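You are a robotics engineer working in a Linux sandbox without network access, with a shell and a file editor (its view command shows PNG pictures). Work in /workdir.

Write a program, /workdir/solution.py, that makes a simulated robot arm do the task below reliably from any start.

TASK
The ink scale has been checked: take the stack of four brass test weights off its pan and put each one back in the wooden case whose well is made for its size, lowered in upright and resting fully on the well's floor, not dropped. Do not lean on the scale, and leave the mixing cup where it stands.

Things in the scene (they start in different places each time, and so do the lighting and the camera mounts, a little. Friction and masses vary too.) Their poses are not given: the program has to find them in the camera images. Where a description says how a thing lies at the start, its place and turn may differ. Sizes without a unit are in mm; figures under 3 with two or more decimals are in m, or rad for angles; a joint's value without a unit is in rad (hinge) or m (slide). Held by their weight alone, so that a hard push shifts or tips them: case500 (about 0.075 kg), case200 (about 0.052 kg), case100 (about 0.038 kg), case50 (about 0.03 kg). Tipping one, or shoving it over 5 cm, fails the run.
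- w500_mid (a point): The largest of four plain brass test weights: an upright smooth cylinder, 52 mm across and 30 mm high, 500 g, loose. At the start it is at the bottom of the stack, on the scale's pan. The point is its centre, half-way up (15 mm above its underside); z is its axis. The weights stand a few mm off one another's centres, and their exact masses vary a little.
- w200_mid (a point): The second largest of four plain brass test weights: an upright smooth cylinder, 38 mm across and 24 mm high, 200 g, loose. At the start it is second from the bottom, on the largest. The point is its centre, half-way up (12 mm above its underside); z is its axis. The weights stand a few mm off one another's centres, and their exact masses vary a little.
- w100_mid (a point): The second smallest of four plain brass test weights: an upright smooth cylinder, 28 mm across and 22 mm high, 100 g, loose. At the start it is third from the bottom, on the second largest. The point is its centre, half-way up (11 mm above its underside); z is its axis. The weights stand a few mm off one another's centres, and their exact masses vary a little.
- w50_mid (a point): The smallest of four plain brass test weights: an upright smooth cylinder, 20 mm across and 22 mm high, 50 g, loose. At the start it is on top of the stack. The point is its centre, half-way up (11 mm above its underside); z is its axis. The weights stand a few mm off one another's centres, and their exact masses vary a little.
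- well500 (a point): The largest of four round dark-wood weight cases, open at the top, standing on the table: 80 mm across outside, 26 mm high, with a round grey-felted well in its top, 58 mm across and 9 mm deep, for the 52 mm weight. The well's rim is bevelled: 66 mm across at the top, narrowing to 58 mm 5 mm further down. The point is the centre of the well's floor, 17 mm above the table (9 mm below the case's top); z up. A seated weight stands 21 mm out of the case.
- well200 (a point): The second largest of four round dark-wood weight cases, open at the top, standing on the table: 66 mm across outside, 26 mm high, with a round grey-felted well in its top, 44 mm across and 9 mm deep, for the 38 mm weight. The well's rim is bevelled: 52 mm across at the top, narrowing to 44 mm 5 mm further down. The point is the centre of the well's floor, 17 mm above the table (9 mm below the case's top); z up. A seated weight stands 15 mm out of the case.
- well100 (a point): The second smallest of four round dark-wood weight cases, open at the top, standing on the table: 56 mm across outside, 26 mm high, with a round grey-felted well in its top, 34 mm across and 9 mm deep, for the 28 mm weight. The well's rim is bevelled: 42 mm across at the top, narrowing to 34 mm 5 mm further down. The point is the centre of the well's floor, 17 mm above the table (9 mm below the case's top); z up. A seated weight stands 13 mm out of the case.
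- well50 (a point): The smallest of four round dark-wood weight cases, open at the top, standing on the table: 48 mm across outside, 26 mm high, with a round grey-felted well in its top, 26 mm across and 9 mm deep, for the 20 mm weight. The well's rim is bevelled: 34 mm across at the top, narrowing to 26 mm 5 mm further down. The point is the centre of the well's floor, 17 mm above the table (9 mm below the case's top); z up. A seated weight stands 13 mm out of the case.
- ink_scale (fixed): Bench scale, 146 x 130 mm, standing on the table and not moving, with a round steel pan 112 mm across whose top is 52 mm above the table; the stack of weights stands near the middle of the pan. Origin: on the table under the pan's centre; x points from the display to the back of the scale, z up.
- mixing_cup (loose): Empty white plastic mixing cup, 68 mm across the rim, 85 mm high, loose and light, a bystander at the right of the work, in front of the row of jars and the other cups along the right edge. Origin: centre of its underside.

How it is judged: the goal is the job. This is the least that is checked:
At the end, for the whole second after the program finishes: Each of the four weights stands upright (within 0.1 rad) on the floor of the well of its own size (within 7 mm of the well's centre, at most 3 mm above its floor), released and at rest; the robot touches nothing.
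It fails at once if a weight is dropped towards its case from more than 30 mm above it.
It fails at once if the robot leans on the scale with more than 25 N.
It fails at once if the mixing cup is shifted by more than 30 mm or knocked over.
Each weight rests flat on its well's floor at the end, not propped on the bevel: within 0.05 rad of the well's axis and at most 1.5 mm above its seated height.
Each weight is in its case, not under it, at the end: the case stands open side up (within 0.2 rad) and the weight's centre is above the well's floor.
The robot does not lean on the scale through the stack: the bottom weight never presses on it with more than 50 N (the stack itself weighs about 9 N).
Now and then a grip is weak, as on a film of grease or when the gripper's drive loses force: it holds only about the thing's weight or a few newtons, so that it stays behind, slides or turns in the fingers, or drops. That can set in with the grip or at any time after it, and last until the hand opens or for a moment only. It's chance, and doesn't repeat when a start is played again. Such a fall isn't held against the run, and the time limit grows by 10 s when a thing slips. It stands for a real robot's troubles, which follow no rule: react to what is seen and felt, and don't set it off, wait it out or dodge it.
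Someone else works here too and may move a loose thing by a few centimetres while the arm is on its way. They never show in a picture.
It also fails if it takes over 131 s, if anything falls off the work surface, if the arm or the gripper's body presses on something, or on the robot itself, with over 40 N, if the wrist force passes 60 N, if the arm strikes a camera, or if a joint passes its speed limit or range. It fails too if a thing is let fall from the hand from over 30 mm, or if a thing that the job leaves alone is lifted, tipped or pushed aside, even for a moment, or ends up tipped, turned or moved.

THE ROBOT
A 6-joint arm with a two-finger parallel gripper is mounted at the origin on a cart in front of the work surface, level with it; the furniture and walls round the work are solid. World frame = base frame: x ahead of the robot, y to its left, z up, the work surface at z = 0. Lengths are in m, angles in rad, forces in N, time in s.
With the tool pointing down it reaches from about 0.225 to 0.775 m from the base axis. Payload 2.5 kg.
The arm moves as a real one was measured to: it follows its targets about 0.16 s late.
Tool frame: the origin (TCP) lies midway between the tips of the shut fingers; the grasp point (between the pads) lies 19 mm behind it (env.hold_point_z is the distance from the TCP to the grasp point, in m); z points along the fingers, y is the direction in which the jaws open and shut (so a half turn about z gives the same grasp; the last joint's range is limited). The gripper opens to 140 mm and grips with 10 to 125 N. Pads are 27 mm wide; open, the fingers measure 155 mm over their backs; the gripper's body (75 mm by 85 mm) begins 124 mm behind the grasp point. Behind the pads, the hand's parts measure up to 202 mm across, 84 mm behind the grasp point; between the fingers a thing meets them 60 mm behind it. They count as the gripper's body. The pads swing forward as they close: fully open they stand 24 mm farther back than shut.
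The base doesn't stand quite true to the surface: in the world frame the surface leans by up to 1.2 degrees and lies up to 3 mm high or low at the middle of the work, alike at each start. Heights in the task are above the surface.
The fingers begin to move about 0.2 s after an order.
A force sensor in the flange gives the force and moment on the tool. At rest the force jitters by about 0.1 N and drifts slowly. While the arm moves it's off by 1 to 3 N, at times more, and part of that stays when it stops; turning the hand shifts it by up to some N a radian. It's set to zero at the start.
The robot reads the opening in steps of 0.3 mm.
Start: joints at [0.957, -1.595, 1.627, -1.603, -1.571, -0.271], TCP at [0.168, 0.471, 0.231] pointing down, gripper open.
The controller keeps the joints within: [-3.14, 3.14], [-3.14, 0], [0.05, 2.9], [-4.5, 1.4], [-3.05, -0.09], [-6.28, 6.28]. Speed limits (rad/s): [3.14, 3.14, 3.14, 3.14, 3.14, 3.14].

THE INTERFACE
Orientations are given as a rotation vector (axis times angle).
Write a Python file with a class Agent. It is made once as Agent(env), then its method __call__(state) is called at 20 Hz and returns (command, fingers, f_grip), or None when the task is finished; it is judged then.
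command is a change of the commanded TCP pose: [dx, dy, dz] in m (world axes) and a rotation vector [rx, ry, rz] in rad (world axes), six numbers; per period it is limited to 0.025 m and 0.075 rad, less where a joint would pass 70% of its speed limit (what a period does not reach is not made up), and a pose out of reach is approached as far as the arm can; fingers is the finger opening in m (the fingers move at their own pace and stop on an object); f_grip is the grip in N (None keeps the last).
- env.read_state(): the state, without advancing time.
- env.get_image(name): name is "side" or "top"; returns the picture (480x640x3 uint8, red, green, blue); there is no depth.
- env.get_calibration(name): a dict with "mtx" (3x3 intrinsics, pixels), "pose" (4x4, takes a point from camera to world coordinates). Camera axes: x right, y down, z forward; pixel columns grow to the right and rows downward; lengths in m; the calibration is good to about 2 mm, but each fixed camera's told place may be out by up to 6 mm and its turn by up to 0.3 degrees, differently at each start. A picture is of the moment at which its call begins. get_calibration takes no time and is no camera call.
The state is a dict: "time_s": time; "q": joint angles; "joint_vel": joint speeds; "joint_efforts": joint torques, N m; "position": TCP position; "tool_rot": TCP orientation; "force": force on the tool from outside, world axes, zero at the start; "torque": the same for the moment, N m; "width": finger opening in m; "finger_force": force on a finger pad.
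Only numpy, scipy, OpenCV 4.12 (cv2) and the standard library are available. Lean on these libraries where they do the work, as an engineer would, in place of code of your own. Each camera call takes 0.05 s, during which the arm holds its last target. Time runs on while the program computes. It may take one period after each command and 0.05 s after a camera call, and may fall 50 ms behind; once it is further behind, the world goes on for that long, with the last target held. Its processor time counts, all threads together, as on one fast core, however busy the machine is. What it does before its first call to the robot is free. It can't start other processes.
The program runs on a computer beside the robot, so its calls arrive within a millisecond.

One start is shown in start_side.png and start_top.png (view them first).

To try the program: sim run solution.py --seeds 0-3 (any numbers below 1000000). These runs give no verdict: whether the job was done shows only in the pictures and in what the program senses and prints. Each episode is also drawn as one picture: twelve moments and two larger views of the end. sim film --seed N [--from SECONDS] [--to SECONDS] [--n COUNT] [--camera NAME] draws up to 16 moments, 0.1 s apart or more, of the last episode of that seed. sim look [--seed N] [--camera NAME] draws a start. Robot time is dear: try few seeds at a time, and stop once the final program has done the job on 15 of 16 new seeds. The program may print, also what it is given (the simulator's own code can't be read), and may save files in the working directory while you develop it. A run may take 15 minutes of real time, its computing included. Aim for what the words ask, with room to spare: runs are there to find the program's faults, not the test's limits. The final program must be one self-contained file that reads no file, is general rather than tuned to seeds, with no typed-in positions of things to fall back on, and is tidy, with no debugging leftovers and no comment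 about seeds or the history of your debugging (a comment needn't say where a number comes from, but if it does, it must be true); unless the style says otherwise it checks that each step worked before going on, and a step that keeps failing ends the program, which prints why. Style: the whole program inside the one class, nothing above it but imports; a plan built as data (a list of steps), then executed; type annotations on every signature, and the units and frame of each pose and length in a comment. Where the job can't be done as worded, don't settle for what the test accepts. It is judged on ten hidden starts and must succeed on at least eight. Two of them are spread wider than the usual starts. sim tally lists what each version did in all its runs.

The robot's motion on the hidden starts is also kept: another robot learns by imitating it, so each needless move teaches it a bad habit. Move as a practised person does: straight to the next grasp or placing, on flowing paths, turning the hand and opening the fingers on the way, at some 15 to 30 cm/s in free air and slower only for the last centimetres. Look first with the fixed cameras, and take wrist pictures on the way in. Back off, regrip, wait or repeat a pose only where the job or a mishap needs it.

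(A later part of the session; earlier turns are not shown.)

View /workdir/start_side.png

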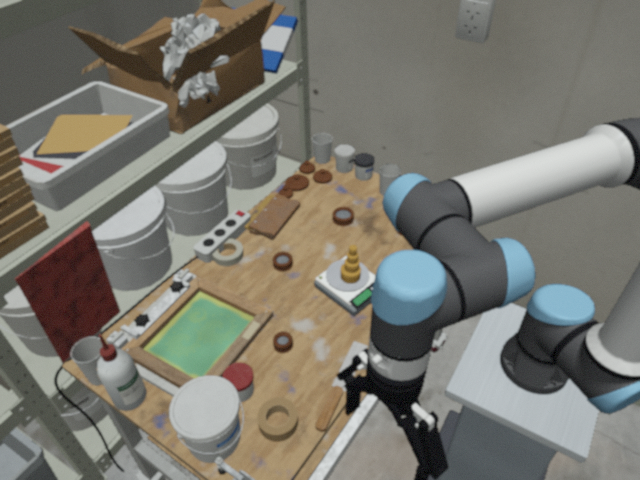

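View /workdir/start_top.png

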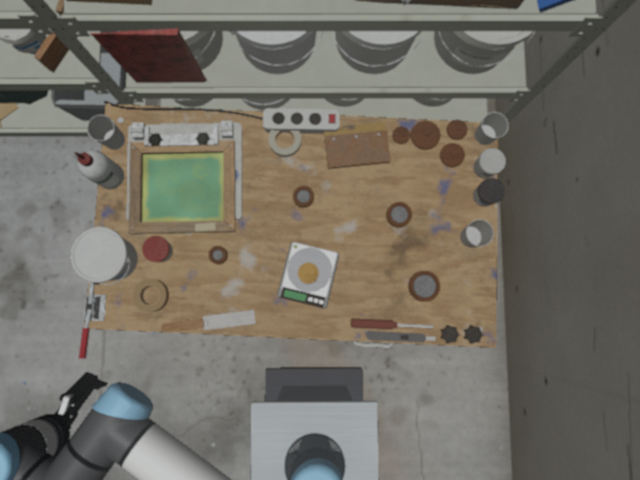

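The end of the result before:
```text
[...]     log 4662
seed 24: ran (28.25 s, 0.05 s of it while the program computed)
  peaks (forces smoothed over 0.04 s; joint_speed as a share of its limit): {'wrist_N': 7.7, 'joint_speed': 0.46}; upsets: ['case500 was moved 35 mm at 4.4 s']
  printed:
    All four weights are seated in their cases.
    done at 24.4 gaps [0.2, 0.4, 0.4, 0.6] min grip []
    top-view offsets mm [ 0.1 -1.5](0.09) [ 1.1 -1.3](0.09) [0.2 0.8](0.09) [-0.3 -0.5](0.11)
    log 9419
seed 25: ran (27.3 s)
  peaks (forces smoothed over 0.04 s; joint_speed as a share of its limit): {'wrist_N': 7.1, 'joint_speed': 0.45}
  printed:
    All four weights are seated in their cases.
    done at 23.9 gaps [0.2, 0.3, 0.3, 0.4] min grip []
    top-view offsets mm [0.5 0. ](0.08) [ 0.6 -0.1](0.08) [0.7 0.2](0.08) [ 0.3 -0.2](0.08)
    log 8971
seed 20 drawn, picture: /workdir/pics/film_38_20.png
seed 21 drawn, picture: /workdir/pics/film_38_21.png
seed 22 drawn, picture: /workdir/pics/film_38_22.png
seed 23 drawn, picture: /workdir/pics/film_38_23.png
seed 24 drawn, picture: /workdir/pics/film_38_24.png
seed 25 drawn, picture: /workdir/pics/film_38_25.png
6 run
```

```bash
cd /workdir; sed -n 330,1112p solution.py | head -330; grep -c "def " solution.py; grep -o "    def [a-z_]*" solution.py | sort | uniq -d
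```

```bash
cd /workdir; python3 - <<'E'
import pickle,numpy as np,cv2
d=pickle.load(open('dev/logs/9419.pkl','rb'));L=[l for l in d['log'] if l[0]['time_s']<24.4]
t=np.array([l[0]['time_s'] for l in L]);P=np.array([l[0]['position'] for l in L]);w=np.array([l[0]['width'] for l in L])
v=np.linalg.norm(np.diff(P,axis=0),axis=1)/np.diff(t)
im=np.full((900,1600,3),255,np.uint8)
pl=lambda x,y,c:cv2.polylines(im,[np.int32(np.c_[x,y])],False,c,1,cv2.LINE_AA)
for k in range(4):pl(np.array([0,1600]),np.full(2,400-k*100.),(200,200,200))
pl(t[1:]*64,400-v*1000,(0,0,255));pl(t*64,400-P[:,2]*1000,(255,0,0));pl(t*64,400-w*1000,(0,150,0))
pl(700-P[:,1]*1400,880-P[:,2]*1400,(0,0,0))
cv2.imwrite('dev/s.png',im)
E
```

View /workdir/dev/s.png

```text

        Returns how far (m) above that level it met support, or None if it met none.
        """
        forces = deque([self.state["force"][2]], maxlen=8)  # N, upwards
        while self.holding():
            gap = self.level_of(self.tool_point(self.hold)) - level
            if self.state["force"][2] - np.median(forces) > 2.5:
                yield self.order(self.state["position"], self.turn)
                return gap
            if gap < -0.003:
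                yield self.order(self.state["position"], self.turn)
                break
            forces.append(self.state["force"][2])
            ahead = self.level_of(self.target + self.turn.apply(self.hold)) - level  # m
            speed = np.interp(ahead, (0.0005, 0.004), (0.006, 0.02))  # m/s
            yield self.order(self.target - speed * self.PERIOD * self.UP, self.turn)
        return None

    def release(self, level: float) -> Motion:
        """Opens the fingers a little way, leaving the weight upright with its centre at a level (m)."""
        weight = self.held
        weight.centre, weight.level, weight.axis = self.at_level(self.tool_point(self.hold), level), level, self.UP
        self.held, self.hold, self.opening = None, np.zeros(3), self.girth + 0.012
        for count in range(20):
            yield self.order(self.target, self.turn)
            if count > 3 and self.state["width"] > self.opening - 0.006:
                break

    def hand(self, yaw: float, pointing: np.ndarray) -> Rotation:
        """The tool pointing along a world direction, its jaw axis at a yaw (rad) from world x.

        Of the two ways round, it is the one nearer to the present turn.
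        """
        jaw = np.array([np.cos(yaw), np.sin(yaw), 0.0])
        jaw *= np.copysign(1.0, jaw @ self.turn.apply([0.0, 1.0, 0.0]))
        return Rotation.align_vectors([pointing, jaw], [(0, 0, 1), (0, 1, 0)], weights=(np.inf, 1))[0]

    def broadside(self) -> float:
        """The yaw (rad) of the jaw axis at which the side camera sees between the fingers."""
        sight = self.stack_spot - self.pose["side"][:2, 3]
        return np.arctan2(sight[1], sight[0]) + np.pi / 2

    def yaws(self) -> np.ndarray:
        """Yaws (rad from world x) to try for the jaw axis, broadside first."""
        return self.broadside() + np.array(sorted(np.linspace(-np.pi / 2, np.pi / 2, 12, endpoint=False), key=abs))

    def downward_grasps(self, rise: float, ways: Sequence[tuple[float, float]]) -> Iterator[Grasp]:
        """Grasps with the TCP a rise (m) over a weight's centre, for each yaw (rad) and width (m); best first."""
        for spare, aside in ((0.024, 0.0), (0.012, 0.0), (0.012, 0.006), (0.012, -0.006)):  # m
            for yaw, width in ways:
                turn = self.hand(yaw, -self.UP)
                yield rise * self.UP + turn.apply([aside, 0.0, 0.0]), turn, width + spare

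    def choose_lean(self, weight: Thing) -> tuple[float, Grasp]:
        """The best grasp that leans along a lying weight, and its room (m)."""
        corner = 0.011  # m, left under the TCP for the pads' lower corners, both now and once it stands
        grasps = []
        for spare, way in itertools.product((0.024, 0.012), (1.0, -1.0)):
            forward = way * np.copysign(1.0, weight.axis[1]) * weight.axis  # the arm on the right, out of view
            turn = self.hand(np.arctan2(forward[1], forward[0]) + np.pi / 2, forward - self.UP)
            offset = ((corner - weight.radius) * self.UP + (weight.height / 2 - corner) * forward
                      + turn.apply([0.0, 0.0, self.setback(2 * weight.radius)]))
            grasps.append((offset, turn, 2 * weight.radius + spare))
        return self.roomiest(weight, grasps)

    def roomiest(self, thing: Thing, grasps: Iterable[Grasp]) -> tuple[float, Grasp]:
        """The first grasp at a thing with ample room round the hand, or else the one with most; and that room (m)."""
        points, tried = self.obstacles(thing), []
        for grasp in grasps:
            tried.append((self.room(thing.centre + grasp[0], grasp[1], grasp[2], points), grasp))
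            if tried[-1][0] > 0.015:
                break
        return tried[np.argmax([room for room, _ in tried])]

    def room(self, tcp: np.ndarray, turn: Rotation, opening: float, points: np.ndarray) -> float:
        """The least room (m) round a hand at a pose (m, world) with an opening (m), among obstacle points."""
        back = np.arange(0.0, 0.26, 0.012)  # m behind the TCP
        half_x = np.interp(back, (0.07, 0.13, 0.14), (0.0135, 0.018, 0.04))  # m, tool frame
        half_y = np.interp(back, (0.03, 0.06, 0.07, 0.14, 0.15),
                           (*(opening / 2 + np.array([0.0075, 0.012, 0.031])), 0.068, 0.043))  # m, tool frame
        skin = tcp + turn.apply(np.vstack([np.c_[x * half_x, y * half_y, -back]
                                           for x, y in itertools.product((-1, -0.4, 0.4, 1), (-1, -0.6, 0.6, 1))]))
        levels = self.level_of(skin)
        points = points[(points[:, 2] > levels.min()) & (np.linalg.norm(points[:, :2] - tcp[:2], axis=1) < 0.25)]
        room = np.maximum(cdist(skin[:, :2], points[:, :2]), levels[:, None] - points[:, 2]).min(initial=0.05)
        wrist = tcp - turn.apply([0.0, 0.0, self.WRIST])
        if np.linalg.norm((wrist - tcp)[:2]) < 0.1:
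            return room
        reach = np.hypot(*wrist[:2])  # m; a leaning wrist must stay within reach and over the table
        return min(room, reach - self.REACH[0] - 0.04, self.REACH[1] - reach, 0.5 - abs(wrist[1]))

    def free_spot(self, near: np.ndarray, turn: Rotation) -> np.ndarray:
        """The point (m, world) of bare table nearest to another that has room for a hand so turned."""
        points, spots = self.obstacles(), self.unproject("top", self.bare, 0.0)
        spots = spots[self.within_reach(1.1 * spots)]
        spots = spots[np.argsort(np.linalg.norm(spots - near, axis=1))[:150]]
        return next((spot for spot in spots if self.room(spot + 0.011 * self.UP, turn, 0.08, points) > 0.02), spots[0])

    # ---------------------------------------------------------------- motion

    def order(self, position: np.ndarray, turn: Rotation) -> Order:
        """One period's order towards a TCP pose (m, world), small enough to be met in full."""
        step, twist = position - self.target, self.twist_to(turn)
        share = 1.0 / max(1.0, np.linalg.norm(step) / 0.021, np.linalg.norm(twist) / 0.05)
        self.target = self.target + share * step
        self.turn = Rotation.from_rotvec(share * twist) * self.turn
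        return share * np.r_[step, twist], self.opening, self.GRIP

    def twist_to(self, turn: Rotation) -> np.ndarray:
        """The rotation vector (rad, world) from the commanded turn to another."""
        return (turn * self.turn.inv()).as_rotvec()

    def wait(self, seconds: float) -> Motion:
        for _ in range(round(seconds / self.PERIOD)):
            yield self.order(self.target, self.turn)

    def settle(self) -> Motion:
        """Lets the arm and the fingers come to rest, and takes its pose for the commanded one."""
        for count in range(24):
            fingers_ready = self.held is not None or self.state["width"] > self.opening - 0.002
            if count > 2 and fingers_ready and np.abs(self.state["joint_vel"]).max() < 0.008:
                break
            yield self.order(self.target, self.turn)
        self.target, self.turn = self.state["position"].copy(), Rotation.from_rotvec(self.state["tool_rot"])

    def obstacles(self, but: Thing | None = None) -> np.ndarray:
        """Points (m) on what stands on the table, save one thing: world x, y and level."""
        tall = self.unproject("top", self.clutter, self.PAN_LEVEL)[:, :2]
        on_scale = np.linalg.norm(tall - self.stack_spot, axis=1) < self.SCALE_RADIUS
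        points = [np.c_[tall, np.where(on_scale, self.PAN_LEVEL, self.CUP_LEVEL)]]
        for thing in self.weights + self.cases:
            if thing is not but and thing is not self.held:
                rims = self.cylinder(np.zeros(3), thing.axis, thing.radius, thing.height)[32 * self.upright(thing):]
                plan = thing.centre[:2] + np.vstack([share * rims[:, :2] for share in (1.0, 0.85, 0.65, 0.35)])
                points.append(np.c_[plan, np.full(len(plan), thing.level + self.half_height(thing))])
        return np.vstack(points)

    def line(self, *corners: np.ndarray) -> np.ndarray:
        """A TCP path (m, world; a point to the mm) from the commanded position by way of rounded corners."""
        corners = np.array([self.target, *corners])
        along = np.r_[0.0, np.cumsum(np.linalg.norm(np.diff(corners, axis=0), axis=1) + 1e-9)]
        samples = np.linspace(0.0, along[-1], int(along[-1] / 0.001) + 3)
        path = np.column_stack([np.interp(samples, along, axis) for axis in corners.T])
        path = np.pad(path, ((30, 30), (0, 0)), "reflect", reflect_type="odd")
        return uniform_filter1d(uniform_filter1d(path, 27, axis=0), 27, axis=0)[30:-30]

    def arch(self, goal: np.ndarray, floor: float) -> np.ndarray:
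        """A path to a TCP position (m, world): up, over what lies between and above a level (m), and down."""
        hang = 0.0 if self.held is None else self.hold[2] + self.held.height / 2  # m below the TCP
        shares = np.linspace(0.0, 1.0, 40)
        ground = self.target + shares[:, None] * (goal - self.target)
        points = self.obstacles()
        near = cKDTree(points[:, :2]).query_ball_point(ground[:, :2], 0.055)
        levels = np.array([points[found, 2].max(initial=0.0) for found in near]) + hang + 0.02
        levels = np.maximum(levels, floor)
        start, end = self.level_of(self.target), self.level_of(goal)
        levels[0] = max(levels[0], start + 0.03) if start < levels[0] - 0.005 else start
        levels[-1] = max(levels[-1], end + 0.035) if end < levels[-1] + 0.02 else end
        hull = ConvexHull(np.c_[np.r_[shares, 0, 1], np.r_[levels, -1, -1]])
        return self.line(*[self.at_level(ground[i], levels[i]) for i in sorted(hull.vertices)[:-2]], goal)

    def travel(self, thing: Thing, grasp: Grasp, watched: Sequence[Thing],
               end_speed: float = 0.0, floor: float = 0.06) -> Motion:
        """Takes the hand to a grasp at a thing, above a level (m) and watching things on the way."""
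        offset, turn, opening = grasp

        def goal() -> np.ndarray:
            return thing.centre + offset

        path = self.arch(goal(), floor)
        return (yield from self.follow(path, self.twist_to(turn), goal, opening, watched, end_speed))

    def creep_to(self, weight: Thing, grasp: Grasp) -> Motion:
        """Takes the hand to an awkward grasp: high over the table, then down at a feeling pace."""
        offset, turn, opening = grasp
        fault = yield from self.travel(weight, (offset + 0.05 * self.UP, turn, opening), [], floor=0.14)
        if fault is None:
            yield from self.settle()
            fault = yield from self.follow(self.line(weight.centre + offset), self.twist_to(turn), top_speed=0.02)
        return fault

    def timetable(self, path: np.ndarray, angles: np.ndarray, end_speed: float, top_speed: float) -> np.ndarray:
        """The time (s) at each point of a path (m) along which the hand turns by angles (rad); speeds in m/s."""
        steps = np.linalg.norm(np.diff(path, axis=0), axis=1) + 1e-9
        along = np.r_[0.0, np.cumsum(steps)]
        bend = np.linalg.norm(np.gradient(np.gradient(path, along, axis=0), along, axis=0), axis=1)
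        speed = np.minimum.reduce([
            np.interp(along[-1] - along, (0.01, 0.08), (0.06, self.SPEED)).clip(0.0, top_speed),
            np.sqrt(self.ACCELERATION / (bend + 1e-6)).clip(0.02),
            self.TURN_RATE / (np.gradient(angles, along) + 1e-6)])
        speed[0], speed[-1] = 0.0, end_speed
        gain = 2 * self.ACCELERATION * along
        squared = np.minimum.accumulate(speed ** 2 - gain) + gain
        squared = np.minimum.accumulate((squared + gain)[::-1])[::-1] - gain
        speed = np.sqrt(squared.clip(0.0))
        return np.r_[0.0, np.cumsum(2 * steps / (speed[1:] + speed[:-1] + 1e-9))]

    def follow(self, path: np.ndarray, twist: np.ndarray, goal: Callable[[], np.ndarray] | None = None,
               opening: float | None = None, watched: Sequence[Thing] = (),
               end_speed: float = 0.0, top_speed: float = SPEED) -> Motion:
        """Runs along a TCP path (m, world), turning by a twist (rad, world) and setting an opening (m).

        The path is drawn after the goal when the camera finds that it lies elsewhere.
        Returns what went wrong if a held weight is lost or the hand meets something.
        """
        first_turn, first_force = self.turn, self.state["force"]
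        margin = min(0.3, 30 / len(path))  # share of the path without turning, at either end
        turned = np.interp(np.linspace(0, 1, len(path)), (margin, 1 - margin), (0, 1))
        turned = turned ** 2 * (3 - 2 * turned)
        times = self.timetable(path, turned * np.linalg.norm(twist), end_speed, top_speed)
        clock, pace, due, camera = 0.0, 1.0, False, "side"
        shift = np.zeros(3)  # m, how far the path has been drawn aside
        for count in itertools.count():
            if self.held is not None and not self.holding():
                return f"the {self.held.name} slipped from the fingers"
            if count < 5:
                first_force = self.state["force"]
            elif np.linalg.norm(self.state["force"] - first_force) > 3.0 + 55.0 * top_speed:  # noise grows with speed
                yield self.order(2 * self.state["position"] - self.target, self.turn)
                return "the hand met something"
            point = int(np.searchsorted(times, clock))
            left = (len(path) - point) * 0.001  # m
            if point > 20 and opening is not None:
                self.opening = opening
            if due:
                seen = self.look(camera, watched)
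                camera = "top" if camera == "side" and self.held is not None and not seen else "side"
            # A picture takes one period, which the orders before and after it make up.
            looked, due = due, bool(watched) and point > 15 and left > 0.012 and count % self.LOOK_EVERY == 0
            error = np.zeros(3) if goal is None else goal() - path[-1] - shift  # m
            miss = np.linalg.norm(error)
            shift = shift + error * min(0.3, 0.006 / (miss + 1e-9))
            pace += 0.5 * (float(miss < 0.002 + 0.3 * max(0.0, left - 0.03)) - pace)
            clock = min(clock + pace * self.PERIOD * (1.5 if looked or due else 1.0), times[-1])
            position = np.array([np.interp(clock, times, axis) for axis in path.T]) + shift
            yield self.order(position, Rotation.from_rotvec(twist * np.interp(clock, times, turned)) * first_turn)
            if clock >= times[-1] and miss < 0.0005 and np.linalg.norm(position - self.target) < 1e-6:
                return None

    # -------------------------------------------------------------- geometry

    def level_of(self, point: np.ndarray) -> Any:
        """The height (m) above the table of world points (m)."""
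        return point[..., 2] - point[..., :2] @ self.TABLE[:2] - self.TABLE[2]

    def at_level(self, point: np.ndarray, level: float) -> np.ndarray:
        """The world point (m) with the x and y of another, at a level (m)."""
        return np.r_[point[:2], point[:2] @ self.TABLE[:2] + self.TABLE[2] + level]

    def upright(self, thing: Thing) -> bool:
        return abs(thing.axis @ self.UP) > 0.7

    @staticmethod
    def cylinder(centre: np.ndarray, axis: np.ndarray, radius: float, height: float) -> np.ndarray:
        """World points (m) round both rims of a cylinder."""
        across = np.linalg.svd(axis[None])[2][1:]
        angles = np.linspace(0.0, 2 * np.pi, 32, endpoint=False)
        ring = centre + radius * np.c_[np.cos(angles), np.sin(angles)] @ across
        return np.vstack([ring - axis * height / 2, ring + axis * height / 2])

    def project(self, camera: str, points: np.ndarray, pose: np.ndarray | None = None) -> np.ndarray:
        """World points (m) to px, by the camera's pose or a trial one (camera to world, m)."""
        pose = self.pose[camera] if pose is None else pose
        rays = (points - pose[:3, 3]) @ pose[:3, :3] @ self.told[camera]["mtx"].T
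        return rays[..., :2] / rays[..., 2:]

    def unproject(self, camera: str, pixels: np.ndarray, level: float | np.ndarray) -> np.ndarray:
        """The world points (m) at a level (m) that show at px."""
        pose = self.pose[camera]
        rays = np.insert(pixels, 2, 1.0, axis=-1) @ (pose[:3, :3] @ np.linalg.inv(self.told[camera]["mtx"])).T
        fall = rays[..., 2] - rays[..., :2] @ self.TABLE[:2]
        return pose[:3, 3] + rays * np.asarray((level - self.level_of(pose[:3, 3])) / fall)[..., None]

    def layers(self, camera: str, thing: Thing) -> list[np.ndarray]:
        """A thing as a camera sees it (px): its outline, its nearer end face, and an empty case's felt."""
        edge = self.EDGE[thing.colour]
        axis = thing.axis * np.copysign(1.0, thing.axis @ (self.pose[camera][:3, 3] - thing.centre))
        centre, height = self.showing(thing)
        parts = [np.vstack([self.cylinder(centre, axis, thing.radius, height - 2 * edge),
                            self.cylinder(centre, axis, thing.radius - edge, height)]),
                 self.cylinder(centre + axis * (height - edge) / 2, axis, thing.radius - edge / 2, 0.0)]
        if thing.colour == "wood" and not thing.done:
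            parts.append(self.cylinder(centre + 0.007 * axis, axis, thing.radius - self.CASE_WALL, 0.0))
        return [self.project(camera, part) for part in parts]

    def showing(self, thing: Thing) -> tuple[np.ndarray, float]:
        """The centre (m, world) and height (m) of the part of a thing that no well hides."""
        foot = 0.006 if thing.colour == "brass" and self.in_well(thing) else 0.0  # m
        return thing.centre + foot / 2 * self.UP, thing.height - foot

    def half_height(self, thing: Thing) -> float:
        """How far (m) a thing's centre lies above its support."""
        return thing.height / 2 if self.upright(thing) else thing.radius

    def centred(self, weight: Thing, case: Thing) -> bool:
        """Whether a weight is over a case's well, allowing for the cameras' error."""
        return np.linalg.norm((weight.centre - case.centre)[:2]) < self.WELL_PLAY + 0.002

    def in_well(self, weight: Thing) -> bool:
        return self.upright(weight) and abs(weight.level - weight.height / 2 - self.WELL_LEVEL) < 0.004

    # -------------------------------------------------------------- pictures

    def picture(self, camera: str) -> np.ndarray:
        """A fresh picture as floats, balanced on the table's wood."""
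        self.state = self.env.read_state()
        image = self.env.get_image(camera)
        grid = np.mgrid[0.4:0.72:20j, -0.3:0.2:30j, 0:1].reshape(3, -1).T  # m, world points over the table
        columns, rows = self.project(camera, grid).astype(int).T
        samples = image[rows.clip(0, image.shape[0] - 1), columns.clip(0, image.shape[1] - 1)].astype(np.float32)
        wood = samples[samples[:, 0] > 1.25 * samples[:, 2] + 10]
        gains = self.TABLE_COLOUR / np.median(wood, axis=0) if len(wood) > 50 else np.ones(3)
        return cv2.transform(image.astype(np.float32), np.diag(gains))

    @staticmethod
    def crop(image: np.ndarray, corner: np.ndarray, size: np.ndarray) -> np.ndarray:
        """A part of a picture; corner and size in px."""
        return cv2.getRectSubPix(image, size.tolist(), (corner + (size - 1) / 2).tolist())

    @staticmethod
    def cover(shapes: Shapes, corner: np.ndarray, size: np.ndarray, fine: int = 8) -> np.ndarray:
        """The share of each pixel of a crop (corner and size in px) that shapes cover."""
        canvas = np.zeros(size[::-1] * fine, np.uint8)
        for shape in shapes:
            points = np.round(((shape - corner + 0.5) * fine - 0.5) * 16).astype(np.int32)
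            cv2.fillConvexPoly(canvas, cv2.convexHull(points), 255, shift=4)
        return cv2.resize(canvas, size.tolist(), interpolation=cv2.INTER_AREA).astype(np.float32) / 255

    @staticmethod
    def colours(patch: np.ndarray) -> dict[str, np.ndarray]:
94
    def residuals
```

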